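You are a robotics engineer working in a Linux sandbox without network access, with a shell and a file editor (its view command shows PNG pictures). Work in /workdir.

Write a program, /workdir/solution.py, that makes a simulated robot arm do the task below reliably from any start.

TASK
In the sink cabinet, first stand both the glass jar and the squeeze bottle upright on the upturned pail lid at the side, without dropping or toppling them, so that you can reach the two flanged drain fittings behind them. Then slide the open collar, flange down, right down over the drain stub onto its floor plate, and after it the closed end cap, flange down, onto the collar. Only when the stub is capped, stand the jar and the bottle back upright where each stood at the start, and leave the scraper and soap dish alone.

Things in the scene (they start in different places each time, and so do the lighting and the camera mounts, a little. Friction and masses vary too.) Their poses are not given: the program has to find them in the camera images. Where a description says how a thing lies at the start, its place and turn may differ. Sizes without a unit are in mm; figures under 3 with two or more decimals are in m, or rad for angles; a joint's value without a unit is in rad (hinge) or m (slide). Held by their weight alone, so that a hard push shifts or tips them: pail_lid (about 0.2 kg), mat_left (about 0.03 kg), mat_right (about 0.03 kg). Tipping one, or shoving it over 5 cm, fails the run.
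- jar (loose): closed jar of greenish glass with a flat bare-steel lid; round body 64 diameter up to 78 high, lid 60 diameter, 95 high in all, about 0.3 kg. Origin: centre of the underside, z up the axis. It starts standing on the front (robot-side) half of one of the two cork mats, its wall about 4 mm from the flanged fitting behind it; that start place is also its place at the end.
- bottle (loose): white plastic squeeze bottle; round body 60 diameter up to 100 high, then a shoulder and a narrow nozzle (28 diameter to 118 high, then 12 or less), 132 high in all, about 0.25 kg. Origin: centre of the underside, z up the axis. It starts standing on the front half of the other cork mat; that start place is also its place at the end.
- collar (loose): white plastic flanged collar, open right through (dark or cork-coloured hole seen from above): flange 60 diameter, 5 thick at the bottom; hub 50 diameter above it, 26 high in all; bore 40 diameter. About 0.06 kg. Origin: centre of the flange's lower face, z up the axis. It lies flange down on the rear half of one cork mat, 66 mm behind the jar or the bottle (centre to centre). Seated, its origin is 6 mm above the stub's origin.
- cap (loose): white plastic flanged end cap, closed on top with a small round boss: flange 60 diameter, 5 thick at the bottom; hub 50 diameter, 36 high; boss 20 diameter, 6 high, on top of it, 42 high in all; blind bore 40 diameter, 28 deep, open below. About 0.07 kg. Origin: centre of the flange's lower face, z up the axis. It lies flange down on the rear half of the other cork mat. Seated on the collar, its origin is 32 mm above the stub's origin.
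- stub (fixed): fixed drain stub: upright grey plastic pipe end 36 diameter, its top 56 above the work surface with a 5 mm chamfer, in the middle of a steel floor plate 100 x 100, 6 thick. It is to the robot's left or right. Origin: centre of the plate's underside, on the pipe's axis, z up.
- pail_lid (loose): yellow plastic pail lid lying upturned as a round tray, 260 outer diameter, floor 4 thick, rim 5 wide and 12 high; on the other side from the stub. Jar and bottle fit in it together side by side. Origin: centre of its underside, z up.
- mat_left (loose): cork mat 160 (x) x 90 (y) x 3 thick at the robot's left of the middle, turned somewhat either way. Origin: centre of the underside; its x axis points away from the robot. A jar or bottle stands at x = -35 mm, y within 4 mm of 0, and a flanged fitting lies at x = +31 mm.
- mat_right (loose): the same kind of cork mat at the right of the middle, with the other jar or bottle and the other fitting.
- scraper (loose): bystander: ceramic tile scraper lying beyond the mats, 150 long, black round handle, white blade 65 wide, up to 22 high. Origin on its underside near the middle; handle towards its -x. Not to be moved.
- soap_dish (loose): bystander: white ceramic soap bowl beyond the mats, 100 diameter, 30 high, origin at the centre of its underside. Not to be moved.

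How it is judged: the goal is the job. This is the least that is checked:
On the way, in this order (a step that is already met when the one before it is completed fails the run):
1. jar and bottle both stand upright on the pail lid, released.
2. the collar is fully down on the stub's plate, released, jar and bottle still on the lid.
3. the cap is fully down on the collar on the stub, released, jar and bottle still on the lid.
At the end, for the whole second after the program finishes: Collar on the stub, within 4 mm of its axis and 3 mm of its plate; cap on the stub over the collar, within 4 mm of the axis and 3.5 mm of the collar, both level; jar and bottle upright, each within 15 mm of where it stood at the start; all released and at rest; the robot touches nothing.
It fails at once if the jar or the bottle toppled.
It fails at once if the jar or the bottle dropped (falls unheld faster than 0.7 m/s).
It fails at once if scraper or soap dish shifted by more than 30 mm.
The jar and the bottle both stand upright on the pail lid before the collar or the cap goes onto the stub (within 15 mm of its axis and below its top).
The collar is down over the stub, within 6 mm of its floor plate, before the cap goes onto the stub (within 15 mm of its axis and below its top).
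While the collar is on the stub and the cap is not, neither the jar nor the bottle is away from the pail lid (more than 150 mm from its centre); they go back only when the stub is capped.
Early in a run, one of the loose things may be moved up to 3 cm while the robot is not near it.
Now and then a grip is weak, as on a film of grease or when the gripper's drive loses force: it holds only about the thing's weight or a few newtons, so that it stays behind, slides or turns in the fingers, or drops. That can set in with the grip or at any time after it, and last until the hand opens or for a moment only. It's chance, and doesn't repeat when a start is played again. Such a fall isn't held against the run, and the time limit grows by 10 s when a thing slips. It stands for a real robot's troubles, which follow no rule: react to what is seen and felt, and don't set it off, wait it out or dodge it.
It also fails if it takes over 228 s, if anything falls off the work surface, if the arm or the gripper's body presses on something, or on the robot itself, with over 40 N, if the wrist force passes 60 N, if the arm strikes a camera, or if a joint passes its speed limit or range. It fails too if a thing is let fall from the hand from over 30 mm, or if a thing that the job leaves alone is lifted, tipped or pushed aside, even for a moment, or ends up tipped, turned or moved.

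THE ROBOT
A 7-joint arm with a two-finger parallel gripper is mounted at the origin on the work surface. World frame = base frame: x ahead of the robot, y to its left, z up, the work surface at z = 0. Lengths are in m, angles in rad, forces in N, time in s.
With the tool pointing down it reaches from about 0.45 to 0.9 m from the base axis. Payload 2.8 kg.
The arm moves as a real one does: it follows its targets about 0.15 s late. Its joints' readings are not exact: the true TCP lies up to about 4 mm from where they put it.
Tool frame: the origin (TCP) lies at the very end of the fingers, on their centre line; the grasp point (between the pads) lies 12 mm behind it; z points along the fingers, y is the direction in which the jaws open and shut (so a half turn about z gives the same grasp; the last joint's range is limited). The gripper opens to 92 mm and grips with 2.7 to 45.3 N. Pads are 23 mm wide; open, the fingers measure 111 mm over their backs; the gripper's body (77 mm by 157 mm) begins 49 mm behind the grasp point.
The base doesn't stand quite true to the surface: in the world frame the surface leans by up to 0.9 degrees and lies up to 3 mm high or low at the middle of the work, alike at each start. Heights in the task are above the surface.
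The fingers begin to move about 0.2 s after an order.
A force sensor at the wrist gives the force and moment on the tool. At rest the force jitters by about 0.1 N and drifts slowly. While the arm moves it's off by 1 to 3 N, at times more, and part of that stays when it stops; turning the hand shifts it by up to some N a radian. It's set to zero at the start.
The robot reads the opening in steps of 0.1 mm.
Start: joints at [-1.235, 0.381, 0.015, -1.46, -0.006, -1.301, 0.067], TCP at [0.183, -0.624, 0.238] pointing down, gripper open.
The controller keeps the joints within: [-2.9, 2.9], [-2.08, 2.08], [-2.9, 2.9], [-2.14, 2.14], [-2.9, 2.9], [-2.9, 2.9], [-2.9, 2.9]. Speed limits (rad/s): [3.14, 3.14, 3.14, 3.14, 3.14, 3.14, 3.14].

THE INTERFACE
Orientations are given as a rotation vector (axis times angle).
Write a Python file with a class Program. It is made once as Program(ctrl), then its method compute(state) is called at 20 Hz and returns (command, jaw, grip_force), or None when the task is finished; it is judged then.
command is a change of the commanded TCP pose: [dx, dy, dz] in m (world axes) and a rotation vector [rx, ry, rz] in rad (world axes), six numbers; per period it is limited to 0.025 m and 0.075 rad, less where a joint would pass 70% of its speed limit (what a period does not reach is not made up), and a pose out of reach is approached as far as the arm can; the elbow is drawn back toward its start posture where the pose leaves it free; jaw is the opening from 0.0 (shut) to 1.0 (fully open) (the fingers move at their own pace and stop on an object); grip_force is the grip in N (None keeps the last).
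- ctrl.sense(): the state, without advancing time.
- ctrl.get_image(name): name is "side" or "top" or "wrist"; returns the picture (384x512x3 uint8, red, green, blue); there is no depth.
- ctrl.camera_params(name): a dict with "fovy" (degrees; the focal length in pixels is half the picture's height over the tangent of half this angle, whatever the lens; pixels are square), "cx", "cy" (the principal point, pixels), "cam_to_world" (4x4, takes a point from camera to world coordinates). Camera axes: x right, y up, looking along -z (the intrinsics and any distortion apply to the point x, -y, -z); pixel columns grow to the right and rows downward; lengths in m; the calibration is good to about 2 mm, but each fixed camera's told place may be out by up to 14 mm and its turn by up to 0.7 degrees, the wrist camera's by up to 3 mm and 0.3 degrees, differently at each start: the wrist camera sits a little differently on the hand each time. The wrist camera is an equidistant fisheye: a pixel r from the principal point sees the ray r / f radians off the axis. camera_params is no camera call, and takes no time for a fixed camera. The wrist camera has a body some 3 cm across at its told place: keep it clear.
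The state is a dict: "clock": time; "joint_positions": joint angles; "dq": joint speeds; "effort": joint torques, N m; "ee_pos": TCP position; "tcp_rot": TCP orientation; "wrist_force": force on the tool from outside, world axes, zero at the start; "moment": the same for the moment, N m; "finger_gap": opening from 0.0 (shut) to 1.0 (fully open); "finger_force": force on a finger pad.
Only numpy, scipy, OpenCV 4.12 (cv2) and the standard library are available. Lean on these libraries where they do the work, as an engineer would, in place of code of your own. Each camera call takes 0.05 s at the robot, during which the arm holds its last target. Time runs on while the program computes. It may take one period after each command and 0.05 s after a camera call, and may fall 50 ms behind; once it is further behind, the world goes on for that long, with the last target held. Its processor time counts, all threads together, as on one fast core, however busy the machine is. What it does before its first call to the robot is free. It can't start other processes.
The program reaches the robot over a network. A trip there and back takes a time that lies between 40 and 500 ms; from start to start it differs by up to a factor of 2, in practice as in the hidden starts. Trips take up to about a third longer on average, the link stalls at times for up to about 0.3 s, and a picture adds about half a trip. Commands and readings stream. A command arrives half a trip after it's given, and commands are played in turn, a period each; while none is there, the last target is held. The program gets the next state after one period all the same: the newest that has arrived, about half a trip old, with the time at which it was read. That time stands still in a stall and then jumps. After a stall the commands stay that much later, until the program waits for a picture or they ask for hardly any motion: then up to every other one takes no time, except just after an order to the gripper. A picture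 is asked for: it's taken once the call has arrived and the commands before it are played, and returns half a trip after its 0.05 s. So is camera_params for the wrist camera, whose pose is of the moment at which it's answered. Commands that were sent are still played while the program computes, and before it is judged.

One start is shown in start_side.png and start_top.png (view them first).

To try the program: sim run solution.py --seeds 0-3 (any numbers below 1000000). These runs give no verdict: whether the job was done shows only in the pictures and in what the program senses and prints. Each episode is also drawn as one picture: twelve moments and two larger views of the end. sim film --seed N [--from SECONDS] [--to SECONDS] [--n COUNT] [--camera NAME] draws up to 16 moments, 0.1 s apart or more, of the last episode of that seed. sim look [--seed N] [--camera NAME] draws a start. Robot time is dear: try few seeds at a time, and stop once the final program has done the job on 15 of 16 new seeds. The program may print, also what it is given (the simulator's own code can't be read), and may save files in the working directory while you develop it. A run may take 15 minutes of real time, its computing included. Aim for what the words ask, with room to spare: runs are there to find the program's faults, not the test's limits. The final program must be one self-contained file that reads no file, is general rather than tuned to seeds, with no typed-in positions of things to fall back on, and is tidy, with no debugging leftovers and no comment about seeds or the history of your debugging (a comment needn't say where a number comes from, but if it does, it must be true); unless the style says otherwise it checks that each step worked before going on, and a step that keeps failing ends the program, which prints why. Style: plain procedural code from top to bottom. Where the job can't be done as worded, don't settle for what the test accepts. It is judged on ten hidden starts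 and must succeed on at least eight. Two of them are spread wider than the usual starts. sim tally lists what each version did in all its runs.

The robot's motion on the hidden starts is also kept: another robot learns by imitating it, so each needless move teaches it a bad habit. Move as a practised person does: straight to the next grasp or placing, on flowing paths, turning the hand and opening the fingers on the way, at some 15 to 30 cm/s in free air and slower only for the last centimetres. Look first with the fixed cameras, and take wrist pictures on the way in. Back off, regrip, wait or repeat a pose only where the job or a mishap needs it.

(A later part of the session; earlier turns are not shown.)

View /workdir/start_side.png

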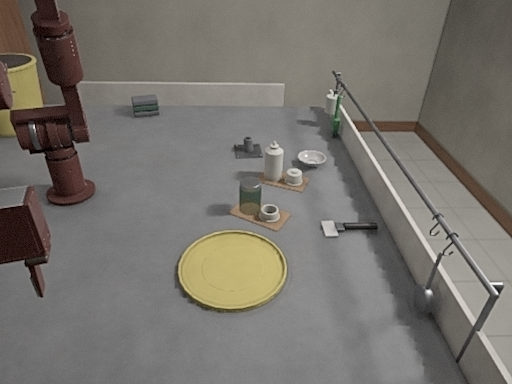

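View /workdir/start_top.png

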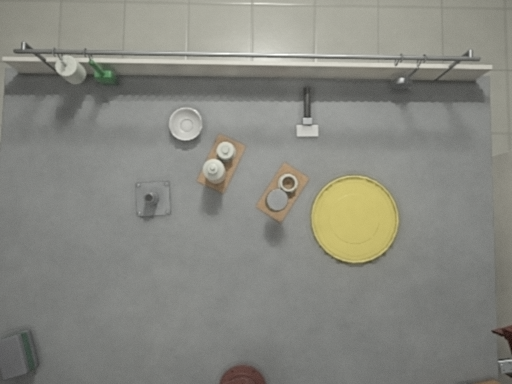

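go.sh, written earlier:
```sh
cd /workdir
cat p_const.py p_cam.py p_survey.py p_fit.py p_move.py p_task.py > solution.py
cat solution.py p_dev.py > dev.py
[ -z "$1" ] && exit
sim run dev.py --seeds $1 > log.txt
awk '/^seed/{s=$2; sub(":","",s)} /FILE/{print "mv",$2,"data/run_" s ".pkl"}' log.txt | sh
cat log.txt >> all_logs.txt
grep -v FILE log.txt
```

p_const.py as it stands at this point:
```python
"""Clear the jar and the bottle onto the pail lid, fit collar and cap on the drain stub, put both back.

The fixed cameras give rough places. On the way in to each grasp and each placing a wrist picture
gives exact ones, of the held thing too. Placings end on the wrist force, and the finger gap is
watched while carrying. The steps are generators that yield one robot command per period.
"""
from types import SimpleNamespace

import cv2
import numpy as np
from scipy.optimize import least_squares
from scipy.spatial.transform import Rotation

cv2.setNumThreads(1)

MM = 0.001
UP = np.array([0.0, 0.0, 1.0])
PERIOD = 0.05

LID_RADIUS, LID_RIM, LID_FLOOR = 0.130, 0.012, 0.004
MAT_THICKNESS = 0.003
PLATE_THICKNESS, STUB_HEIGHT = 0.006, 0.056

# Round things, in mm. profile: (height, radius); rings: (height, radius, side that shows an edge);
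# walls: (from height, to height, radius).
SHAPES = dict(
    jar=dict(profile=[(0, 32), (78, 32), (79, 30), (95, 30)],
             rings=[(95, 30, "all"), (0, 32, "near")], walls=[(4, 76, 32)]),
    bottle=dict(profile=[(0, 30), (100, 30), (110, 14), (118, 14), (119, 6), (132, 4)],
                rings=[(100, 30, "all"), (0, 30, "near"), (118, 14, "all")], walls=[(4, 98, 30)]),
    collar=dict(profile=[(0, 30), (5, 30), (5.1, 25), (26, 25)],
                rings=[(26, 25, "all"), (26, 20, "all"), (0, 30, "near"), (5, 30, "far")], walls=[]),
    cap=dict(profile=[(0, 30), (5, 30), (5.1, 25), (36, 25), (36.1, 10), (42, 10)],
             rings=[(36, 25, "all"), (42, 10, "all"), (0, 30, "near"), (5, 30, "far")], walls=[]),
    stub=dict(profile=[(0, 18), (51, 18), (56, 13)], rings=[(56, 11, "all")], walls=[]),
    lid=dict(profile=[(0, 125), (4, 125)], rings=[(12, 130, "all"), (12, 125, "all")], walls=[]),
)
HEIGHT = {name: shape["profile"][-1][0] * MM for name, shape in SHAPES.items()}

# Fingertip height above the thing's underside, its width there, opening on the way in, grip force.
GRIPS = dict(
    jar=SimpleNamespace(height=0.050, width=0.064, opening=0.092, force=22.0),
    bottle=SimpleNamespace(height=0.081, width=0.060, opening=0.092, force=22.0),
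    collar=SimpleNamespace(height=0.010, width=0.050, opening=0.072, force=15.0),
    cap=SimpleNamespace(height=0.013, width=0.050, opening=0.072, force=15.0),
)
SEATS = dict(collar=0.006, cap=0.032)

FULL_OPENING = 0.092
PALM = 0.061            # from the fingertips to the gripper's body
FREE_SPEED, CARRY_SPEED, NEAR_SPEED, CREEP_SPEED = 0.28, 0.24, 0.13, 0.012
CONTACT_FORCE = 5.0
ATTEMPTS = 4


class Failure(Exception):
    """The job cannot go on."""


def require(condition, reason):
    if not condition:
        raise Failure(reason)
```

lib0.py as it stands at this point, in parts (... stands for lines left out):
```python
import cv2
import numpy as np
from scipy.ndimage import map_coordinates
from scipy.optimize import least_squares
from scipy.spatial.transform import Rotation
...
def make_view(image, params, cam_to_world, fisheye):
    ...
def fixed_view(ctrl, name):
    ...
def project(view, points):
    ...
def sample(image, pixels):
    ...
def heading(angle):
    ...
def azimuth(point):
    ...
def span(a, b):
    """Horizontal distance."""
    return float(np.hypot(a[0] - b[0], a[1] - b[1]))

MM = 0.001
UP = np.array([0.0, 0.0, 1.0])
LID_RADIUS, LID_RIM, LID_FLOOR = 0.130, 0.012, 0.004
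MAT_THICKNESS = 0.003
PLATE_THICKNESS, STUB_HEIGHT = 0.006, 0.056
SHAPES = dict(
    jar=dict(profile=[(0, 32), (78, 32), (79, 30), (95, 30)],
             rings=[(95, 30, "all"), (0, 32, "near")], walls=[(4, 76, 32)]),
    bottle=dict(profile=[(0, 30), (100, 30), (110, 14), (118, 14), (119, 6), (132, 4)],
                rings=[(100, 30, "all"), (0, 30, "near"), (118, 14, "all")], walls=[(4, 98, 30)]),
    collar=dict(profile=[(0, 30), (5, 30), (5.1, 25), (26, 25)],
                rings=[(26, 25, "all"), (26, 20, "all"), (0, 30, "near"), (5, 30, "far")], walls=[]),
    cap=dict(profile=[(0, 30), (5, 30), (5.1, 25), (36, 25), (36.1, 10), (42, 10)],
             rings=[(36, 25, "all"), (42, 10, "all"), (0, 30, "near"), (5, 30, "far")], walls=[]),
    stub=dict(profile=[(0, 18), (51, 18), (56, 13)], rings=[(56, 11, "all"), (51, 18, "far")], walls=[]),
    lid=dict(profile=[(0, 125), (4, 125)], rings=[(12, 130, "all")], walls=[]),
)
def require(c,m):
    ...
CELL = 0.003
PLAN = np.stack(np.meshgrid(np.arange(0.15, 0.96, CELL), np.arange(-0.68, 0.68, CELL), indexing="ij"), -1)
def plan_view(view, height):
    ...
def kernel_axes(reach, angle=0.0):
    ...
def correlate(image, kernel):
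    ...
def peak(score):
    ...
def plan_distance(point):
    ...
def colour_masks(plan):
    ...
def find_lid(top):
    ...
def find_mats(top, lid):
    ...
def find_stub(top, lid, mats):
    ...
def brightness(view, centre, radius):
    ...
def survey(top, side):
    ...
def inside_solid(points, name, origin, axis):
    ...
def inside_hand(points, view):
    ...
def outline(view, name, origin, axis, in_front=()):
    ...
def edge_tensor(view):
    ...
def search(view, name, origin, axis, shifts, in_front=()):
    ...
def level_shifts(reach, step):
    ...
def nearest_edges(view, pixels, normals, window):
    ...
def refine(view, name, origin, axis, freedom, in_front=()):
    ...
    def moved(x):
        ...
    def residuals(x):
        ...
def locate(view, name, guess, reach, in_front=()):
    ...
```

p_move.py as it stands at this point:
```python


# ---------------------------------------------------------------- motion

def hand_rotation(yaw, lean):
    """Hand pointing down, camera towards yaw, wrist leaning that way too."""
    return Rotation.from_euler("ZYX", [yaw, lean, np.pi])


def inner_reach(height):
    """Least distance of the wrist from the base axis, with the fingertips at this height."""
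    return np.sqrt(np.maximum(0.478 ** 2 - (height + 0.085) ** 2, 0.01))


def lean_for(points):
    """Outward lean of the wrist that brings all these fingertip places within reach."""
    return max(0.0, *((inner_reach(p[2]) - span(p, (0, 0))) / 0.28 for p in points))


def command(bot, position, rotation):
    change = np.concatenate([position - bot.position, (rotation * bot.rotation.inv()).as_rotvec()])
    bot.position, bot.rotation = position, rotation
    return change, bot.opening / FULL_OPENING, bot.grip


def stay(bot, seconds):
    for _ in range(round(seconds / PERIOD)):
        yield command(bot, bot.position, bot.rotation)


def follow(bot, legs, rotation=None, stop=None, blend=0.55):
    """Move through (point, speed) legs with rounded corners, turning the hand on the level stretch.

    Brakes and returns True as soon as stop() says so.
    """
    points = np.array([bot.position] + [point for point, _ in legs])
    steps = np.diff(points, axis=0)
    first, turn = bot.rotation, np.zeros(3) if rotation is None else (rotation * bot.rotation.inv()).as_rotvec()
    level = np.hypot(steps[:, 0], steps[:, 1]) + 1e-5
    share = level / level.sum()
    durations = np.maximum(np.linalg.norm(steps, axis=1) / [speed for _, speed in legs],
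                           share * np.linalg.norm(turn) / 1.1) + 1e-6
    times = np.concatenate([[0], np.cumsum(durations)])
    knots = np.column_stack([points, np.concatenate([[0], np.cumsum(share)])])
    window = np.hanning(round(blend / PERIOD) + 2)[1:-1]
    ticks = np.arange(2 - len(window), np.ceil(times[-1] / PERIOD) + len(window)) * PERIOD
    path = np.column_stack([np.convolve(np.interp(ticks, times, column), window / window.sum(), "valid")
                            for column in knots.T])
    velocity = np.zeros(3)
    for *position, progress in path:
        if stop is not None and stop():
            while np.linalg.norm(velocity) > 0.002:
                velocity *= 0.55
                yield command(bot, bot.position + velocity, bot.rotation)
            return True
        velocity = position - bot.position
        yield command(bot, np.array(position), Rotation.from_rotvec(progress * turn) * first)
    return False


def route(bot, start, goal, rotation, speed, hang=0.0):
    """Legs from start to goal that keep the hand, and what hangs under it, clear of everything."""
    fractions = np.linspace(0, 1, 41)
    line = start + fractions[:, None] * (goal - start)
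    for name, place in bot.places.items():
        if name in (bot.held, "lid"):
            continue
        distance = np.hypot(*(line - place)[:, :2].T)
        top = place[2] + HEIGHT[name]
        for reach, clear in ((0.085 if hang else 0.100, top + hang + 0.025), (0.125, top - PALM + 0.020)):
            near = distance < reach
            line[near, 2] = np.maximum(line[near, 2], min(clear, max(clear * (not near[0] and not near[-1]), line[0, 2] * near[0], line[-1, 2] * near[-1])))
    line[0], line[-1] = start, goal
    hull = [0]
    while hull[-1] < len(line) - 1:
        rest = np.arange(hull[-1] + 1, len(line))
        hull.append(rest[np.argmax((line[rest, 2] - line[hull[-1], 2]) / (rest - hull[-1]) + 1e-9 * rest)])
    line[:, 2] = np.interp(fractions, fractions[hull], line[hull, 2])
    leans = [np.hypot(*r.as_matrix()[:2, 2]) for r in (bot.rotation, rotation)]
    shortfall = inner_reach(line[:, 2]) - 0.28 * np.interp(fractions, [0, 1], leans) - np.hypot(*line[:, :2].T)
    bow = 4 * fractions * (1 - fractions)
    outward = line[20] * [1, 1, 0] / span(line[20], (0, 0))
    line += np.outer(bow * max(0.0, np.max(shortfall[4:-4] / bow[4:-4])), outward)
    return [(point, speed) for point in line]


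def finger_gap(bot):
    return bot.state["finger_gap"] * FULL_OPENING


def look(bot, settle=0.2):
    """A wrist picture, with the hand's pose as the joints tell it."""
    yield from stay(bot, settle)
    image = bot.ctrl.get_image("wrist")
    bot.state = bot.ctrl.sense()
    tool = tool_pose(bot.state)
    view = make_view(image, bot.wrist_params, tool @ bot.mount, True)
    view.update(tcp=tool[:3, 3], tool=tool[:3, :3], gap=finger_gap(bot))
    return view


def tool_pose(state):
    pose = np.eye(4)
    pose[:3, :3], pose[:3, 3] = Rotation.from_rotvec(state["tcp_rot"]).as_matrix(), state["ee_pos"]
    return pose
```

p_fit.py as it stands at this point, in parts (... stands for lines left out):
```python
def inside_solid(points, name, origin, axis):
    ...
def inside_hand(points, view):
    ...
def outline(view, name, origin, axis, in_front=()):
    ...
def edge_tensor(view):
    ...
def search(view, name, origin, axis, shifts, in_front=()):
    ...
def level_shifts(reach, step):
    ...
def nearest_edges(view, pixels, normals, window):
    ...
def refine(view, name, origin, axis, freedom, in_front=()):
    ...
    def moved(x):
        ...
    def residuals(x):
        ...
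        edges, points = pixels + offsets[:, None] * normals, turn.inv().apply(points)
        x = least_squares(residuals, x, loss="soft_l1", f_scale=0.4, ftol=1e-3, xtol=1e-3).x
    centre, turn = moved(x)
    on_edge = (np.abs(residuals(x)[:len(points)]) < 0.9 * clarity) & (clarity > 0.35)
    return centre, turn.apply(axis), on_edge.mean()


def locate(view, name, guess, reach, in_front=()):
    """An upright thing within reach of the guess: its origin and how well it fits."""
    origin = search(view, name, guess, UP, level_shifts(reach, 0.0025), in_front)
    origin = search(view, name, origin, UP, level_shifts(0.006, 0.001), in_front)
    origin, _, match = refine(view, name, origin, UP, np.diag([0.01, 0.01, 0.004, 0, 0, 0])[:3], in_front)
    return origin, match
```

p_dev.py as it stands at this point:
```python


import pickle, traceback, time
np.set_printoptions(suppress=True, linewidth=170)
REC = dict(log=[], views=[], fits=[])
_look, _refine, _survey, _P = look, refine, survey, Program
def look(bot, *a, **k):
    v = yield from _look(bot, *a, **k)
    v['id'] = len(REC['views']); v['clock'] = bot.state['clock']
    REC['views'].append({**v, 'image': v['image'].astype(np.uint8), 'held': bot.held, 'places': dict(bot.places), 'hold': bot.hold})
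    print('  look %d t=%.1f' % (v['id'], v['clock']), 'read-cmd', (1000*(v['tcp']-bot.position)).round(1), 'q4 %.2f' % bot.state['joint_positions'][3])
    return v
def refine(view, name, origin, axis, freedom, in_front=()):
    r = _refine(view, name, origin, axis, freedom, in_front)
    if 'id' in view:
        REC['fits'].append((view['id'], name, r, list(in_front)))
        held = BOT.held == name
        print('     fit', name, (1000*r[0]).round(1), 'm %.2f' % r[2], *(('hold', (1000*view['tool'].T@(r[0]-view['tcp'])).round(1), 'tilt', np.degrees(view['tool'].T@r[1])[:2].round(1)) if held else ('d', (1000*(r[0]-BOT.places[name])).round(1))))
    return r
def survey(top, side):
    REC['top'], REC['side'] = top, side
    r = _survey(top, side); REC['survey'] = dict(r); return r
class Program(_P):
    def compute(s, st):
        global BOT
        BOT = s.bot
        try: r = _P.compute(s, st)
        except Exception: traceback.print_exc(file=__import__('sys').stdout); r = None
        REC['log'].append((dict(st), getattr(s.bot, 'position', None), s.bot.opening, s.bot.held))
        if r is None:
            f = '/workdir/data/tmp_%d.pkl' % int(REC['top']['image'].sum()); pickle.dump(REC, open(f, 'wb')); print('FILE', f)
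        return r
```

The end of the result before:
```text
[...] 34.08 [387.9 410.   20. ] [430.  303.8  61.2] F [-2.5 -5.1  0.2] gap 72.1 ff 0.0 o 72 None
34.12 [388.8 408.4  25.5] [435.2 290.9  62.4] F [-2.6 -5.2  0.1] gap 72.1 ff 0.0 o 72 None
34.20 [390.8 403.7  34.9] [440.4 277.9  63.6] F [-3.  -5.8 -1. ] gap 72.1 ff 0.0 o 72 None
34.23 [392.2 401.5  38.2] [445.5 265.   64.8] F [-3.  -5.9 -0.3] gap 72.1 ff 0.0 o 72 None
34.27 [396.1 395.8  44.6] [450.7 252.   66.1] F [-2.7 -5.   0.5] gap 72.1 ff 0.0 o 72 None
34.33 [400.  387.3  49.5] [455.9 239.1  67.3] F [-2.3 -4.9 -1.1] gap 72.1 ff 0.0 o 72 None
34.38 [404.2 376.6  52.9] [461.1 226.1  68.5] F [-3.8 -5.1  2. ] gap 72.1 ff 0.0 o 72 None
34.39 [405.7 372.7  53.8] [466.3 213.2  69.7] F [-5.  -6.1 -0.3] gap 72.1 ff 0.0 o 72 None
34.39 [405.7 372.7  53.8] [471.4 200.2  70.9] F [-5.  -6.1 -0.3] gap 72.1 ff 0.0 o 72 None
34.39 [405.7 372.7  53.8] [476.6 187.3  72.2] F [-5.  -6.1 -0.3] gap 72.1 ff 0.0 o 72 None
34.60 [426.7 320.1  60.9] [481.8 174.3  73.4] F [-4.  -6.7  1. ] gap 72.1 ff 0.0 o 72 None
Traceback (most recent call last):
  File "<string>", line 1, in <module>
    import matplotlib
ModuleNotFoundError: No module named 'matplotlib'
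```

```bash
cd /workdir; python3 - <<'E'
s=open('p_const.py').read()
s=s.replace('rings=[(12, 130, "all"), (12, 125, "all")]','rings=[(12, 130, "all")]')
s=s.replace('''FREE_SPEED, CARRY_SPEED, NEAR_SPEED, CREEP_SPEED = 0.28, 0.24, 0.13, 0.012
CONTACT_FORCE = 5.0
ATTEMPTS = 4
''','''FREE_SPEED, CARRY_SPEED, NEAR_SPEED = 0.28, 0.24, 0.13
CONTACT_FORCE = 3.5     # on top of the held thing's weight
GOOD_MATCH = 0.5        # share of an outline that must lie on edges
ATTEMPTS = 4
''')
s=s.replace("force=22.0),\n    bottle","force=22.0, weight=3.0),\n    bottle").replace("force=22.0),\n    collar","force=22.0, weight=2.5),\n    collar").replace("force=15.0),\n    cap","force=15.0, weight=0.6),\n    cap").replace("force=15.0),\n)","force=15.0, weight=0.7),\n)")
open('p_const.py','w').write(s)

s=open('p_move.py').read()
a=s.index("            near = distance < reach"); b=s.index("    line[0], line[-1] = start")
s=s[:a]+"            line[:, 2] = np.where(distance < reach, np.maximum(line[:, 2], clear), line[:, 2])\n"+s[b:]
a=s.index("def finger_gap")
s=s[:a]+'''def finger_gap(bot):
    return bot.state["finger_gap"] * FULL_OPENING


def tool_pose(state):
    pose = np.eye(4)
    pose[:3, :3], pose[:3, 3] = Rotation.from_rotvec(state["tcp_rot"]).as_matrix(), state["ee_pos"]
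    return pose


def wait_until(bot, condition, seconds):
    """Hold still until the condition is met; False if the time runs out first."""
    deadline = bot.state["clock"] + seconds
    while not condition():
        if bot.state["clock"] > deadline:
            return False
        yield from stay(bot, PERIOD)
    return True


def look(bot, settle=0.2, free=True):
    """A wrist picture. With the hand free and still, also align the commanded pose with the readings."""
    yield from stay(bot, settle)
    image = bot.ctrl.get_image("wrist")
    bot.state = bot.ctrl.sense()
    tool = tool_pose(bot.state)
    if free:
        bot.looks += 1
        miss = tool[:3, 3] - bot.position
        gain = 1.0 if np.linalg.norm(miss) > 0.008 else max(1 / bot.looks, 0.2)
        twist = (Rotation.from_matrix(tool[:3, :3]) * bot.rotation.inv()).as_rotvec()
        bot.position, bot.rotation = bot.position + gain * miss, Rotation.from_rotvec(gain * twist) * bot.rotation
    view = make_view(image, bot.wrist_params, tool @ bot.mount, True)
    view.update(tcp=tool[:3, 3], tool=tool[:3, :3], gap=finger_gap(bot))
    return view
'''
open('p_move.py','w').write(s)

s=open('p_fit.py').read()
a=s.index("def locate")
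s=s[:a]+'''def yellowness(view):
    """The same view, showing only how yellow it is, so that the pail lid has one clean edge."""
    red, green, blue = cv2.split(view["image"])
    image = cv2.merge([250 * np.clip((np.minimum(red, green) - blue) / (green + 10), 0.05, 0.40)] * 3)
    return {**{key: value for key, value in view.items() if key != "tensor"}, "image": image}


def locate(view, name, guess, reach, in_front=()):
    """An upright thing within reach of the guess: its origin and how well it fits."""
    if name == "lid":
        view = yellowness(view)
    origin = search(view, name, guess, UP, level_shifts(reach, 0.0025), in_front)
    origin = search(view, name, origin, UP, level_shifts(0.006, 0.001), in_front)
    origin, _, match = refine(view, name, origin, UP, np.diag([0.01, 0.01, 0.003, 0, 0, 0])[:3], in_front)
    return origin, match


def locate_held(view, name, origin, axis):
    """The thing between the fingers: origin, axis and how well it fits.

    It is taken to lie as expected unless the picture shows that it has slid or turned about the pads' axis.
    """
    ahead, across, _ = view["tool"].T
    shifts = np.column_stack([np.diag([0.002, 0.003, 0.002]) @ view["tool"].T, np.zeros((3, 3))])
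    best = refine(view, name, origin, axis, shifts)
    if best[2] > 0.8:
        return best
    freedom = np.vstack([2 * shifts, np.concatenate([np.zeros(3), 0.1 * across])])
    slides = np.array([x * ahead - z * UP for x in np.arange(-8, 9, 2) * MM
                       for z in np.arange(-0.010, HEIGHT[name] - GRIPS[name].height, 0.002)])
    pads = view["tcp"] - 0.008 * view["tool"][:, 2]
    for angle in (0, -0.12, 0.12, -0.25, 0.25, -0.4, 0.4):
        turn = Rotation.from_rotvec(angle * across)
        start = search(view, name, pads + turn.apply(origin - pads), turn.apply(axis), slides)
        candidate = refine(view, name, start, turn.apply(axis), freedom)
        if candidate[2] > best[2] + 0.1:
            best = candidate
        if best[2] > 0.7:
            break
    return best
'''
open('p_fit.py','w').write(s)
E
cat > p_task.py <<'E'


# ---------------------------------------------------------------- what is known of the scene

def on_surface(bot, point, height):
    """The point at this height over the work surface, taken as a plane through the places measured."""
    rows = [[1 / 0.004, 0, 0, 0], [0, 1 / 0.010, 0, 0], [0, 0, 1 / 0.010, 0]]
    rows += [np.array([1, x - 0.55, y, z]) / 0.0015 for x, y, z in bot.feet.values()]
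    rows = np.array(rows)
    plane = np.linalg.lstsq(rows[:, :3], rows[:, 3], rcond=None)[0]
    return np.array([point[0], point[1], plane @ [1, point[0] - 0.55, point[1]] + height])


def note_place(bot, name, place):
    """Keep a measured place. The first one of a thing also corrects the rough places of the others."""
    bot.places[name] = place
    if name in bot.feet:
        return
    bot.feet[name] = place - MAT_THICKNESS * UP * (name in GRIPS)
    shift = np.median([foot - bot.rough[known] for known, foot in bot.feet.items()], axis=0)
    for other, rough in bot.rough.items():
        if other not in bot.feet:
            bot.places[other] = on_surface(bot, rough + shift, rough[2])
    bot.homes[name] = place


def lid_slot_offset(bot):
    """Offset from the lid's centre of two opposite slots, in reach and away from the fittings."""
    lid = bot.places["lid"]
    across = heading(azimuth(bot.places["jar"] + bot.places["bottle"] - 2 * lid) + np.pi / 2)

    def room(offset):
        slots = [lid + offset, lid - offset]
        apart = min(span(slot, bot.places[name]) for slot in slots for name in SEATS)
        return min(apart, 0.18) + min(0.46, *(span(slot, (0, 0)) for slot in slots)) + 0.3 * abs(offset @ across)

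    return max((0.058 * heading(angle) for angle in np.radians(np.arange(0, 180, 10))), key=room)


def destination(bot, task):
    """Where the thing's origin is to go."""
    if task.onto == "mat":
        return bot.homes[task.name]
    return bot.places[task.onto] + task.offset


def has_arrived(bot, task, origin):
    miss = origin - destination(bot, task)
    return np.hypot(miss[0], miss[1]) < dict(lid=0.018, stub=0.004, mat=0.007)[task.onto] and abs(miss[2]) < 0.005


def held_pose(bot):
    """Origin and axis of the held thing by the joints' readings."""
    tool = tool_pose(bot.state)
    return tool[:3, 3] + tool[:3, :3] @ bot.hold[0], tool[:3, :3] @ bot.hold[1]


def measure_hold(bot, view):
    """Update the held thing's pose in the hand from a picture; False if it can't be made out."""
    origin, axis, match = locate_held(view, bot.held, *held_pose(bot))
    if match >= GOOD_MATCH:
        bot.hold = view["tool"].T @ (origin - view["tcp"]), view["tool"].T @ axis
    return match >= GOOD_MATCH


def still_held(bot):
    return abs(finger_gap(bot) - GRIPS[bot.held].width) < 0.006


# ---------------------------------------------------------------- steps

def clear_point(bot):
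    """The point straight above the empty hand from which it can travel off."""
    tops = [bot.places[name][2] + HEIGHT[name] + 0.025 for name in GRIPS if span(bot.places[name], bot.position) < 0.06]
    return np.append(bot.position[:2], max([bot.position[2], *tops]))


def grasp_rotation(bot, task):
    """Hand facing away from the base, leaning as much as the grasp and the placing both need."""
    source, rise = bot.places[task.name], GRIPS[task.name].height * UP
    return hand_rotation(azimuth(source), lean_for([source + rise, destination(bot, task) + rise]))


def find(bot, task, reach):
    """Fly to just above the thing and measure its place; look from higher up if it isn't seen."""
    name = task.name
    for height in (0.045, 0.100):
        start, rotation = clear_point(bot), grasp_rotation(bot, task)
        hover = bot.places[name] + (HEIGHT[name] + height) * UP
        hover -= min(0.015, span(hover, start)) * heading(azimuth(hover - start))
        yield from follow(bot, route(bot, start, hover, rotation, FREE_SPEED), rotation, opening=GRIPS[name].opening)
        view = yield from look(bot)
        place, match = locate(view, name, bot.places[name], reach)
        if match >= GOOD_MATCH:
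            return note_place(bot, name, place)
        reach = 0.110
    raise Failure(f"the {name} is not standing anywhere near its last known place")


def grasp(bot, task):
    """Come down round the thing and close the fingers; False if they don't hold it."""
    name, grip = task.name, GRIPS[task.name]
    place = bot.places[name]
    legs = [(place + (HEIGHT[name] + 0.015) * UP, NEAR_SPEED), (place + grip.height * UP, NEAR_SPEED)]
    resting = bot.state["wrist_force"][2]
    if (yield from follow(bot, legs, grasp_rotation(bot, task), lambda: bot.state["wrist_force"][2] > resting + 10, 0.45)):
        return False
    bot.opening, bot.grip = 0.0, grip.force
    yield from wait_until(bot, lambda: bot.state["finger_force"] > 0.6 * grip.force, 1.6)
    if bot.state["finger_force"] < 0.6 * grip.force or abs(finger_gap(bot) - grip.width) > 0.004:
        return False
    tool = tool_pose(bot.state)
    bot.held, bot.hold = name, (tool[:3, :3].T @ (place - tool[:3, 3]), tool[:3, :3].T @ UP)
    return True


def release(bot, name):
    grip = GRIPS[name]
    bot.opening, bot.held = grip.opening, None
    opened = yield from wait_until(bot, lambda: finger_gap(bot) > grip.width + 0.006, 3.0)
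    require(opened, "the fingers don't open")


def upright_rotation(bot, yaw):
    """Hand rotation at this yaw that holds the thing upright."""
    axis = bot.hold[1]
    return hand_rotation(yaw, -np.arctan2(axis[0], -axis[2]))


def watch_gap(bot):
    """A test for the fingers having moved since now; it notes where the held thing was last felt."""
    gap = finger_gap(bot)

    def slipped():
        if abs(finger_gap(bot) - gap) > 0.0025:
            return True
        bot.places[bot.held] = held_pose(bot)[0]
        return False

    return slipped


def carry(bot, task, yaw):
    """Lift the thing and take it to the viewpoint short of its destination; False if it slips."""
    rotation = upright_rotation(bot, yaw)
    hang = -rotation.apply(bot.hold[0])[2]
    goal = destination(bot, task)
    start = np.append(bot.position[:2], max(bot.position[2], on_surface(bot, bot.position, 0.063)[2] + hang))
    if task.onto == "stub":
        hover = bot.places["stub"] + (STUB_HEIGHT + 0.022 + hang) * UP - 0.052 * heading(yaw)
        if span(start, goal) < 0.03:
            start[2] = hover[2]
    else:
        hover = goal + (0.045 + hang) * UP - min(0.020, span(goal, start)) * heading(azimuth(goal - start))
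    legs = route(bot, start, hover, rotation, CARRY_SPEED, hang)
    legs[0] = start, NEAR_SPEED
    return not (yield from follow(bot, legs, rotation, watch_gap(bot)))


def aim(bot, task):
    """Measure the held thing and what it goes onto in one picture; False if either isn't seen."""
    view = yield from look(bot, 0.3)
    if not (still_held(bot) and measure_hold(bot, view)):
        return False
    if task.onto == "mat":
        return True
    place, match = locate(view, task.onto, bot.places[task.onto], 0.045, [(task.name, *held_pose(bot))])
    if match >= GOOD_MATCH:
        note_place(bot, task.onto, place)
    return match >= GOOD_MATCH


def lower(bot, task, yaw):
    """Bring the thing down until it is felt to rest; False unless that is at its destination."""
    rotation = upright_rotation(bot, yaw)
    goal = destination(bot, task) - rotation.apply(bot.hold[0])
    if task.onto == "stub":
        mouth = goal + (STUB_HEIGHT - SEATS[task.name]) * UP
        legs = [(mouth + 0.015 * UP, NEAR_SPEED), (mouth + 0.003 * UP, 0.04), (mouth - 0.008 * UP, 0.025),
                (goal + 0.004 * UP, 0.06)]
    else:
        legs = [(goal + 0.025 * UP, NEAR_SPEED), (goal + 0.005 * UP, 0.09)]
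    legs += [(goal - 0.001 * UP, 0.014), (goal - 0.009 * UP, 0.005)]
    limit = bot.state["wrist_force"][2] + GRIPS[task.name].weight + CONTACT_FORCE
    slipped = watch_gap(bot)
    touched = yield from follow(bot, legs, rotation, lambda: slipped() or bot.state["wrist_force"][2] > limit, 0.4)
    if slipped():
        return False
    if touched:
        yield command(bot, np.append(bot.position[:2], bot.state["ee_pos"][2]), bot.rotation)
        if has_arrived(bot, task, held_pose(bot)[0]):
            return True
    view = yield from look(bot, free=False)
    return still_held(bot) and measure_hold(bot, view) and has_arrived(bot, task, held_pose(bot)[0])


def deliver(bot, task):
    """Put the held thing at its destination and let go; False if it is lost on the way."""
    goal = destination(bot, task)
    yaw = azimuth(goal)
    if task.onto == "stub":
        yaw += np.clip(azimuth(Rotation.from_euler("z", -yaw).apply(goal - bot.position)), -0.6, 0.6)
    for _ in range(ATTEMPTS):
        if not (yield from carry(bot, task, yaw)):
            view = yield from look(bot)
            if still_held(bot):
                measure_hold(bot, view)
        elif (yield from aim(bot, task)) and (yield from lower(bot, task, yaw)):
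            bot.places[task.name] = held_pose(bot)[0]
            yield from release(bot, task.name)
            return True
        if not still_held(bot):
            return False
        print(f"The {task.name} is not in place yet; lining it up again.")
    raise Failure(f"the {task.name} won't go onto the {task.onto}")


def transfer(bot, name, onto, offset=None):
    """Move a thing onto the lid, the stub or its mat, picking it up again if it is lost."""
    task = SimpleNamespace(name=name, onto=onto, offset=offset)
    yield from find(bot, task, 0.050)
    for _ in range(ATTEMPTS):
        if (yield from grasp(bot, task)) and (yield from deliver(bot, task)):
            return
        print(f"The {name} is not in the hand; looking for it.")
        bot.places[name] = on_surface(bot, bot.places[name], MAT_THICKNESS)
        yield from release(bot, name)
        yield from find(bot, task, 0.080)
        if has_arrived(bot, task, bot.places[name]):
            return
    raise Failure(f"the {name} can't be held")


def job(bot):
    ctrl = bot.ctrl
    bot.wrist_params = ctrl.camera_params("wrist")
    bot.rough = survey(fixed_view(ctrl, "top"), fixed_view(ctrl, "side"))
    bot.places = dict(bot.rough)
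    tool = tool_pose(ctrl.sense())
    bot.mount = np.linalg.inv(tool) @ bot.wrist_params["cam_to_world"]
    bot.position, bot.rotation = tool[:3, 3], Rotation.from_matrix(tool[:3, :3])

    # The one nearer to the lid goes first and comes back last, so neither passes over the other.
    lid = bot.places["lid"]
    first, second = sorted(("jar", "bottle"), key=lambda name: span(bot.places[name], lid))
    offset = lid_slot_offset(bot)
    offset *= np.sign(offset @ (lid - bot.places[second])) or 1
    yield from transfer(bot, first, "lid", LID_FLOOR * UP + offset)
    yield from transfer(bot, second, "lid", LID_FLOOR * UP - offset)
    yield from transfer(bot, "collar", "stub", SEATS["collar"] * UP)
    yield from transfer(bot, "cap", "stub", SEATS["cap"] * UP)
    yield from transfer(bot, second, "mat")
    yield from transfer(bot, first, "mat")
    yield from follow(bot, [(clear_point(bot) + 0.03 * UP, FREE_SPEED)])
    yield from look(bot)


class Program:
    def __init__(self, ctrl):
        self.bot = SimpleNamespace(ctrl=ctrl, state=None, opening=FULL_OPENING, grip=None, held=None, hold=None,
                                   looks=0, feet={}, homes={})
        self.steps = job(self.bot)

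    def compute(self, state):
        self.bot.state = state
        try:
            return next(self.steps, None)
        except Failure as failure:
            print(f"Stopped: {failure}.")
            return None
E
python3 - <<'E'
s=open('/workdir/p_move.py').read()
s=s.replace("stop=None, blend=0.55):","stop=None, blend=0.55, opening=None):")
s=s.replace('''    Brakes and returns True''','''    The fingers go to the given opening half way. Brakes and returns True''')
s=s.replace('''        velocity = position - bot.position
''','''        if opening is not None and progress > 0.5:
            bot.opening = opening
        velocity = position - bot.position
''')
open('/workdir/p_move.py','w').write(s)
s=open('/workdir/p_dev.py').read()
s=s.replace("def survey(","""_release=release
def release(bot,name):
    if bot.held: print('   >> release',name,'t=%.1f'%bot.state['clock'],'at',(1000*held_pose(bot)[0]).round(1),'miss',(1000*(held_pose(bot)[0]-destination(bot,TASK))).round(1),'F',bot.state['wrist_force'].round(1))
    yield from _release(bot,name)
_find=find
def find(bot,task,*a):
    global TASK
    TASK=task
    return (yield from _find(bot,task,*a))
def survey(""")
s=s.replace("'tilt', np","'exp',(1000*BOT.hold[0]).round(1),'tilt', np")
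open('/workdir/p_dev.py','w').write(s)
E
sh go.sh 1-4
```

```text
seed 1: ran (73.44 s, 0.33 s of it while the program computed)
  peaks (forces smoothed over 0.04 s; joint_speed as a share of its limit): {'wrist_N': 20.69, 'joint_speed': 0.39}
  printed:
      look 0 t=5.4 read-cmd [0. 0. 0.] q4 -2.06
         fit jar [437.5 170.    0.5] m 0.90 d [ 11.2 -16.5  -2.5]
      look 1 t=10.1 read-cmd [ 0.1 -0.4  0. ] q4 -1.68
         fit jar [478.4 412.3  47.1] m 0.92 hold [-0.2 -1.8 49. ] exp [ 0.5 -0.3 49.7] tilt [-0. -0.]
         fit lid [447.2 421.    0.3] m 0.95 d [ 22.  -10.6   3. ]
       >> release jar t=12.6 at [505.4 421.8  -0.3] miss [ 0.2  0.8 -4.6] F [-1.4  2.9  6.3]
      look 2 t=16.8 read-cmd [-0.   0.5 -0.5] q4 -1.90
         fit bottle [ 424.6 -196.4    3.3] m 0.90 d [-9.6  4.4  3.6]
      look 3 t=22.9 read-cmd [-0.  -0.   0.2] q4 -1.83
         fit bottle [388.5 400.8  49.9] m 0.55 hold [-1.5 -1.3 81.1] exp [-0.2  0.4 81.4] tilt [ 0.1 -0. ]
         fit bottle [388.2 400.   44.8] m 0.58 hold [-2.3 -0.9 86.2] exp [-0.2  0.4 81.4] tilt [-0.8 -0. ]
         fit bottle [379.8 389.4  44.5] m 0.37 hold [-15.8   0.2  86.5] exp [-0.2  0.4 81.4] tilt [ 6. -0.]
         fit bottle [395.5 406.7  37.3] m 0.39 hold [ 7.6 -0.1 93.7] exp [-0.2  0.4 81.4] tilt [-7.5 -0. ]
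         fit bottle [368.3 377.4  49.8] m 0.30 hold [-32.3  -0.2  81.2] exp [-0.2  0.4 81.4] tilt [15.4 -0. ]
         fit bottle [399.8 410.4  16.4] m 0.23 hold [ 13.2   0.5 114.6] exp [-0.2  0.4 81.4] tilt [-14.5  -0. ]
         fit bottle [362.1 371.3  64.5] m 0.49 hold [-41.1  -0.6  66.4] exp [-0.2  0.4 81.4] tilt [22.6 -0. ]
         fit bottle [409.1 419.1  13.9] m 0.23 hold [ 25.8   1.5 117.2] exp [-0.2  0.4 81.4] tilt [-22.  -0.]
         fit lid [446.4 421.6   0.8] m 0.85 d [-0.7  0.7  0.5]
       >> release bottle t=25.3 at [388.8 422.2   0.5] miss [ 0.3  0.6 -4.3] F [-0.4  3.8  6.3]
      look 4 t=28.3 read-cmd [-0.   0.3  0.1] q4 -1.90
         fit collar [495.7 213.6  -1.7] m 0.81 d [ 0.9  9.6 -4.1]
      look 5 t=34.1 read-cmd [ 0.9 -0.1  0.4] q4 -1.75
         fit collar [ 426.2 -381.3   79.4] m 0.74 hold [-0.4 -1.8  8.8] exp [-0.4  0.3 10.3] tilt [ 0.1 -0. ]
         fit collar [ 426.1 -380.6   79.2] m 0.89 hold [-1.1 -1.8  9.1] exp [-0.4  0.3 10.3] tilt [ 2.3 -0. ]
         fit stub [ 435.2 -435.2    4.2] m 1.00 d [ 2.3 -2.3  4.9]
       >> release collar t=37.2 at [ 435.1 -435.1    7.6] miss [-0.1  0.  -2.6] F [-0.7  1.6  7.3]
      look 6 t=40.2 read-cmd [-0.3 -0.4  0.4] q4 -1.93
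         fit cap [ 488.7 -195.7    1.5] m 0.93 d [-2.7  0.7 -2.2]
      look 7 t=44.5 read-cmd [0.4 0.1 0. ] q4 -1.78
         fit cap [ 428.1 -385.1   83.6] m 0.86 hold [ 1.5 -1.8 11.5] exp [ 0.7  0.2 12.8] tilt [-0.  0.]
         fit stub [ 435.  -435.1    3.2] m 1.00 d [-0.3  0.1 -1.1]
       >> release cap t=47.1 at [ 434.7 -434.6   33.8] miss [-0.3  0.5 -1.4] F [-1.   1.7  7.8]
      look 8 t=52.1 read-cmd [ 1.1 -1.3 -0. ] q4 -1.80
         fit bottle [390.8 420.5  -1. ] m 0.74 d [ 2.1 -1.8 -1.6]
      look 9 t=58.2 read-cmd [-0.6  0.5 -0.1] q4 -1.97
         fit bottle [ 425.  -174.8   50.3] m 0.81 hold [ 1.9 -1.8 77.9] exp [ 1.6  0.6 80. ] tilt [-0.1  0. ]
       >> release bottle t=59.7 at [ 424.2 -195.6    4.3] miss [-0.3  0.8  1. ] F [0.4 2.6 9.2]
      look 10 t=64.0 read-cmd [-0.5  0.9  0. ] q4 -1.59
         fit jar [505.6 422.5  -1.7] m 0.91 d [ 0.2  0.7 -1.3]
      look 11 t=68.5 read-cmd [-0.2  0.5 -0.1] q4 -2.00
         fit jar [440.7 191.7  47.9] m 0.87 hold [-1.  -2.2 47.8] exp [-0.4 -0.4 50.3] tilt [0.  0.1]
       >> release jar t=69.9 at [438.  169.6   2.3] miss [ 0.5 -0.4  1.8] F [-3.1  2.   9.1]
      look 12 t=72.0 read-cmd [-0.6  1.  -0.4] q4 -1.97
seed 2: ran (36.69 s, 0.47 s of it while the program computed)
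  peaks (forces smoothed over 0.04 s; joint_speed as a share of its limit): {'wrist_N': 36.86, 'joint_speed': 0.16}
  printed:
      look 0 t=5.5 read-cmd [0. 0. 0.] q4 -1.86
         fit jar [550.9  20.7  -1.1] m 0.87 d [-14.8   3.   -4.1]
      look 1 t=10.9 read-cmd [ 0.5  1.1 -0.5] q4 -1.70
         fit jar [ 464.2 -390.2   45.9] m 0.78 hold [ 0.4  0.9 47.8] exp [ 1.2  2.6 49.1] tilt [-0.1 -0.1]
         fit jar [ 464.3 -390.    46.3] m 0.89 hold [ 0.4  0.7 47.4] exp [ 1.2  2.6 49.1] tilt [ 0.1 -0.1]
         fit lid [ 427.1 -392.8   -3.7] m 0.70 d [24.9  8.2 -0.3]
       >> release jar t=12.3 at [ 485.4 -402.7    4.7] miss [1.3 0.1 4.4] F [-1.9  2.6 10.5]
      look 2 t=16.4 read-cmd [0.  0.4 0.4] q4 -1.98
         fit bottle [443.7 161.5  -0.6] m 0.90 d [ -8.7 -10.3   0. ]
      look 3 t=22.4 read-cmd [0.9 0.1 0.6] q4 -1.85
         fit bottle [ 374.1 -363.5   47.6] m 0.83 hold [ 0.5  0.4 79. ] exp [ 1.   0.7 80.5] tilt [-0. -0.]
         fit lid [ 427.9 -390.6   -5.1] m 0.90 d [ 0.9  2.2 -1.5]
      look 4 t=24.2 read-cmd [ 0.2 -0.4  0. ] q4 -1.87
         fit bottle [ 371.1 -381.     6.3] m 0.84 hold [ 0.5  0.4 78.8] exp [ 0.5  0.4 79. ] tilt [-0. -0.]
    The bottle is not in place yet; lining it up again.
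      look 5 t=26.1 read-cmd [-0.2  0.5  0.2] q4 -1.86
         fit bottle [ 370.7 -379.9   43.9] m 0.82 hold [ 0.6  0.4 79. ] exp [ 0.5  0.4 78.8] tilt [-0. -0.]
         fit lid [ 426.3 -388.9   -7. ] m 0.89 d [-1.6  1.7 -1.8]
      look 6 t=28.0 read-cmd [ 0.3 -0.2 -0.1] q4 -1.90
         fit bottle [ 369.5 -379.     6.5] m 0.88 hold [ 0.6  0.4 78.7] exp [ 0.6  0.4 79. ] tilt [-0. -0.]
    The bottle is not in place yet; lining it up again.
      look 7 t=29.8 read-cmd [-0.1  0.4  0.4] q4 -1.87
         fit bottle [ 369.1 -378.3   42.1] m 0.79 hold [ 0.5  0.4 79. ] exp [ 0.6  0.4 78.7] tilt [-0. -0.]
         fit bottle [ 368.8 -378.    42.8] m 0.92 hold [ 0.1  0.4 78.4] exp [ 0.6  0.4 78.7] tilt [ 0.5 -0. ]
         fit lid [ 426.3 -388.8   -7.5] m 0.87 d [-0.   0.1 -0.5]
      look 8 t=31.8 read-cmd [ 0.3 -0.2 -0. ] q4 -1.91
         fit bottle [ 369.2 -378.6    6.4] m 0.78 hold [-0.4  0.4 78.7] exp [ 0.1  0.4 78.4] tilt [ 0.5 -0. ]
         fit bottle [ 369.  -378.4    6.5] m 0.74 hold [-0.7  0.4 78.5] exp [ 0.1  0.4 78.4] tilt [ 0.7 -0. ]
    The bottle is not in place yet; lining it up again.
      look 9 t=33.6 read-cmd [-0.4  0.6  0.2] q4 -1.89
         fit bottle [ 368.4 -377.6   41.5] m 0.79 hold [-0.3  0.4 78.9] exp [-0.4  0.4 78.7] tilt [ 0.5 -0. ]
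         fit bottle [ 368.1 -377.3   42.2] m 0.95 hold [-0.7  0.4 78.3] exp [-0.4  0.4 78.7] tilt [ 0.9 -0. ]
         fit lid [ 426.9 -389.4   -7.4] m 0.88 d [ 0.6 -0.6  0.1]
      look 10 t=35.2 read-cmd [ 1.4 -1.6 -0. ] q4 -1.92
         fit bottle [ 371.3 -381.2    6.2] m 0.80 hold [-1.   0.4 78.7] exp [-0.7  0.4 78.3] tilt [ 0.9 -0. ]
         fit bottle [ 370.8 -380.7    6.7] m 0.85 hold [-1.7  0.4 78.2] exp [-0.7  0.4 78.3] tilt [ 1.5 -0. ]
    The bottle is not in place yet; lining it up again.
    Stopped: the bottle won't go onto the lid.
seed 3: ran (68.82 s, 0.38 s of it while the program computed)
  peaks (forces smoothed over 0.04 s; joint_speed as a share of its limit): {'wrist_N': 21.32, 'joint_speed': 0.18}
  printed:
      look 0 t=4.4 read-cmd [0. 0. 0.] q4 -1.93
         fit bottle [ 471.4 -178.9    3.6] m 0.93 d [1.7 7.8 0.6]
      look 1 t=9.1 read-cmd [0.6 0.9 0. ] q4 -1.65
         fit bottle [ 471.2 -402.5   50.5] m 0.67 hold [ 0.2  0.2 79.6] exp [ 1.2  1.4 80.4] tilt [-0.1 -0. ]
         fit bottle [ 471.2 -402.5   50.5] m 0.68 hold [ 0.2  0.2 79.6] exp [ 1.2  1.4 80.4] tilt [-0.1 -0. ]
         fit bottle [ 462.5 -394.6   48.5] m 0.34 hold [-11.6   0.1  81.6] exp [ 1.2  1.4 80.4] tilt [ 5.7 -0. ]
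         fit bottle [ 477.2 -408.8   42. ] m 0.40 hold [ 8.9  0.8 88.1] exp [ 1.2  1.4 80.4] tilt [-6.4 -0. ]
         fit bottle [ 460.1 -393.8    3.3] m 0.12 hold [-13.8   1.2 126.7] exp [ 1.2  1.4 80.4] tilt [14.4 -0. ]
         fit bottle [ 486.5 -418.3   37. ] m 0.27 hold [22.1  1.7 93.1] exp [ 1.2  1.4 80.4] tilt [-14.6  -0. ]
         fit bottle [ 442.  -376.5   66.3] m 0.55 hold [-38.9   0.4  63.8] exp [ 1.2  1.4 80.4] tilt [22.8 -0. ]
         fit bottle [ 496.6 -427.4   37.4] m 0.23 hold [35.7  1.7 92.5] exp [ 1.2  1.4 80.4] tilt [-21.6  -0. ]
         fit lid [ 438.2 -415.8    1.4] m 0.79 d [25.5 -1.7  0.7]
       >> release bottle t=10.8 at [ 496.1 -425.5    6.6] miss [0.8 0.4 1.3] F [-0.9  1.3  5.2]
      look 2 t=14.5 read-cmd [-0.4 -0.   0.1] q4 -2.00
         fit jar [469.9   6.4   1.9] m 0.81 d [-13.5   4.4  -1.5]
      look 3 t=20.2 read-cmd [ 1.1  0.4 -0. ] q4 -1.83
         fit jar [ 387.6 -386.8   53.9] m 0.90 hold [ 1.4  0.  46. ] exp [ 0.5  0.5 49.6] tilt [-0. -0.]
         fit lid [ 440.2 -416.2    2.3] m 0.82 d [ 2.  -0.4  0.9]
       >> release jar t=21.6 at [ 384.1 -406.7    9.7] miss [ 1.  -0.6  3.5] F [-2.   2.7 12.5]
      look 4 t=24.6 read-cmd [-0.2 -0.1  0.1] q4 -1.85
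         fit collar [ 536.7 -189.9    3.2] m 0.96 d [ 0.7  2.7 -0.1]
      look 5 t=30.0 read-cmd [ 0.8 -1.7  0.1] q4 -1.73
         fit collar [556.8 284.7  77. ] m 0.52 hold [-0.3  0.5  9.2] exp [ 0.2  0.5 10.1] tilt [ 0. -0.]
         fit collar [556.6 283.4  76.5] m 0.64 hold [-1.5  0.8  9.7] exp [ 0.2  0.5 10.1] tilt [ 2.4 -0. ]
         fit collar [556.6 283.   76.1] m 0.62 hold [-1.9  1.  10.1] exp [ 0.2  0.5 10.1] tilt [ 2.7 -0. ]
         fit collar [557.1 284.6  76.4] m 0.57 hold [-0.3  0.7  9.8] exp [ 0.2  0.5 10.1] tilt [-7.2 -0. ]
         fit collar [556.1 284.1  80.1] m 0.51 hold [-1.1  0.1  6. ] exp [ 0.2  0.5 10.1] tilt [13. -0.]
         fit collar [557.1 285.6  77.2] m 0.55 hold [0.7 0.3 9. ] exp [ 0.2  0.5 10.1] tilt [-11.2  -0. ]
         fit collar [556.9 285.   86.4] m 0.43 hold [ 0.   0.4 -0.2] exp [ 0.2  0.5 10.1] tilt [23.6 -0. ]
         fit collar [557.4 286.5  77.5] m 0.38 hold [1.7 0.2 8.7] exp [ 0.2  0.5 10.1] tilt [-17.1  -0. ]
         fit stub [572.  335.1  -1.9] m 1.00 d [-6.   1.   0.2]
       >> release collar t=33.1 at [572.6 334.8   2.9] miss [ 0.5 -0.3 -1.2] F [-0.1 -5.3  5.3]
      look 6 t=36.3 read-cmd [-0.1  1.   0.1] q4 -1.86
         fit cap [536.4   7.    0.9] m 0.91 d [-0.3  1.8 -1.6]
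      look 7 t=41.2 read-cmd [0.4 0.1 0.1] q4 -1.71
         fit cap [550.7 288.   77.5] m 0.81 hold [ 0.   0.4 11.5] exp [-0.1  1.  12.9] tilt [ 0. -0.]
         fit stub [573.5 332.9  -2.5] m 1.00 d [ 1.5 -2.2 -0.6]
       >> release cap t=43.7 at [573.4 333.8  28.8] miss [-0.1  1.  -0.7] F [-2.6 -0.9  5.5]
      look 8 t=48.4 read-cmd [-0.1  0.8 -0.6] q4 -1.74
         fit jar [ 386.2 -408.4    7.2] m 0.82 d [ 2.1 -1.6 -2.5]
      look 9 t=53.7 read-cmd [-0.2 -1.1  0.1] q4 -2.07
         fit jar [465.4 -15.   48.1] m 0.93 hold [-0.3  0.3 47.6] exp [ 0.9  0.3 48.8] tilt [-0.1  0. ]
       >> release jar t=55.2 at [470.4   5.6   4. ] miss [ 0.5 -0.8  2.2] F [-2.4 -0.4 11.7]
      look 10 t=58.8 read-cmd [ 0.4  0.9 -0.5] q4 -1.51
         fit bottle [ 496.9 -425.8    3.5] m 0.95 d [ 0.8 -0.3 -3.2]
      look 11 t=63.6 read-cmd [-0.9 -0.9  0.5] q4 -1.93
         fit bottle [ 472.6 -200.5   52.3] m 0.78 hold [ 0.4  0.3 77.1] exp [ 0.8  0.3 80.3] tilt [-0.1  0. ]
         fit bottle [ 472.8 -200.5   52.3] m 0.82 hold [ 0.6  0.3 77.1] exp [ 0.8  0.3 80.3] tilt [-0.2  0. ]
       >> release bottle t=65.2 at [ 471.9 -179.2    4.3] miss [ 0.4 -0.3  0.7] F [-1.7  0.2  8.1]
      look 12 t=67.3 read-cmd [-0.   0.9 -0.3] q4 -1.87
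seed 4: ran (79.92 s, 0.34 s of it while the program computed)
  peaks (forces smoothed over 0.04 s; joint_speed as a share of its limit): {'wrist_N': 21.75, 'joint_speed': 0.37}
  printed:
      look 0 t=5.7 read-cmd [0. 0. 0.] q4 -2.03
         fit jar [451.4 195.2  -1.8] m 0.82 d [ 9.4 -3.8 -4.8]
      look 1 t=10.2 read-cmd [ 0.2 -0.1  0. ] q4 -1.67
         fit jar [487.6 405.7  44.3] m 0.89 hold [-0.2  0.5 49. ] exp [ 0.9  0.  49.6] tilt [-0.1 -0. ]
         fit lid [446.5 423.7  -2.8] m 0.95 d [14.  -2.5  2.4]
       >> release jar t=12.5 at [504.2 424.1  -2.5] miss [-0.3  0.4 -3.7] F [2.9 0.3 6.6]
      look 2 t=16.4 read-cmd [-0.5  0.1 -0.2] q4 -1.95
         fit bottle [ 433.  -128.2   -0.5] m 0.89 d [-4.4 -1.1  0.6]
      look 3 t=22.2 read-cmd [0.  0.2 0.1] q4 -1.82
         fit bottle [390.4 403.8  48. ] m 0.87 hold [-0.   0.4 79.4] exp [ 0.1  0.7 81.2] tilt [0. 0.]
         fit lid [445.9 424.5  -2.6] m 0.84 d [-0.6  0.9  0.2]
       >> release bottle t=24.4 at [388.1 425.   -1.7] miss [ 0.3  0.5 -3. ] F [2.6 0.4 5.3]
      look 4 t=27.4 read-cmd [-0.2  0.5 -0.2] q4 -1.85
         fit collar [516.2 200.8  -4.2] m 0.92 d [-3.8  8.  -3.8]
    The collar is not in the hand; looking for it.
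      look 5 t=30.4 read-cmd [-0.4  0.2 -0.2] q4 -1.86
         fit collar [516.6 200.9  -3.2] m 0.90 d [ 0.3  0.1 -1.5]
      look 6 t=33.7 read-cmd [-0.1  0.4  0.1] q4 -1.92
    The collar is not in the hand; looking for it.
       >> release collar t=33.7 at [504.4 150.5  60.8] miss [115.7 493.5  58.7] F [ 2.5 -0.3  0.1]
      look 7 t=35.8 read-cmd [-0.2  1.2  0.1] q4 -1.89
         fit collar [516.3 201.5  -3.6] m 0.91 d [ 3.   2.2 -1.9]
      look 8 t=41.5 read-cmd [-0.1 -0.1 -0.5] q4 -1.96
         fit collar [ 375.9 -291.8   73.5] m 0.52 hold [-0.8 -0.2 11.8] exp [-0.5 -0.3 11.8] tilt [-0.1  0.1]
         fit collar [ 375.4 -290.2   72.2] m 0.73 hold [-2.5 -0.1 13.1] exp [-0.5 -0.3 11.8] tilt [2.4 0.1]
         fit stub [ 391.1 -346.6   -0.6] m 1.00 d [ 2.4 -3.6  3.3]
       >> release collar t=44.6 at [ 391.6 -347.1    3.4] miss [ 0.4 -0.6 -2.1] F [-0.3  1.6  7.2]
      look 9 t=47.5 read-cmd [ 0.1 -0.8  0.8] q4 -1.95
         fit cap [ 499.  -123.4   -1.1] m 0.88 d [-0.   4.8 -0.7]
      look 10 t=51.9 read-cmd [ 0. -0.  0.] q4 -1.98
         fit cap [ 378.2 -295.8   78.6] m 0.79 hold [-0.4  0.3 12. ] exp [-0.3 -0.2 13.2] tilt [ 0. -0.]
         fit cap [ 378.3 -295.4   78.9] m 0.79 hold [-0.8  0.1 11.8] exp [-0.3 -0.2 13.2] tilt [ 1. -0.]
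         fit stub [ 390.8 -347.    -0.1] m 1.00 d [-0.4 -0.5  0.5]
       >> release cap t=54.4 at [ 390.8 -346.9   31.3] miss [ 0.1  0.1 -0.6] F [-1.   1.4  8. ]
      look 11 t=59.2 read-cmd [ 0.9 -1.1 -0. ] q4 -1.80
         fit bottle [389.3 424.3  -3.9] m 0.83 d [ 1.2 -0.8 -2.3]
      look 12 t=65.1 read-cmd [-0.1  0.4 -0. ] q4 -2.01
         fit bottle [ 432.2 -108.1   46.2] m 0.81 hold [ 1.1  0.1 78.4] exp [ 1.4  0.3 80.2] tilt [-0.1 -0. ]
       >> release bottle t=66.5 at [ 432.7 -128.1    0.7] miss [-0.3  0.1  1.2] F [ 1.2 -0.1  7.9]
      look 13 t=70.4 read-cmd [-0.2  0.2  0.1] q4 -1.58
         fit jar [504.5 424.8  -4.4] m 0.92 d [ 0.4  0.7 -1.9]
      look 14 t=74.8 read-cmd [-0.1  0.4  0. ] q4 -1.96
         fit jar [455.1 214.3  44.1] m 0.79 hold [-0.9  0.5 49.4] exp [-0.3  0.5 50.3] tilt [0. 0.]
         fit jar [455.2 214.9  47. ] m 0.94 hold [-0.7 -0.  46.5] exp [-0.3  0.5 50.3] tilt [0.7 0. ]
       >> release jar t=76.3 at [452.5 194.6   0.4] miss [ 1.  -0.5  2.2] F [-0.3 -1.3 10.6]
      look 15 t=78.5 read-cmd [-0.4  0.1 -0.3] q4 -1.94
seed 1 drawn, picture: /workdir/pics/film_34_1.png
seed 2 drawn, picture: /workdir/pics/film_34_2.png
seed 3 drawn, picture: /workdir/pics/film_34_3.png
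seed 4 drawn, picture: /workdir/pics/film_34_4.png
4 run
```

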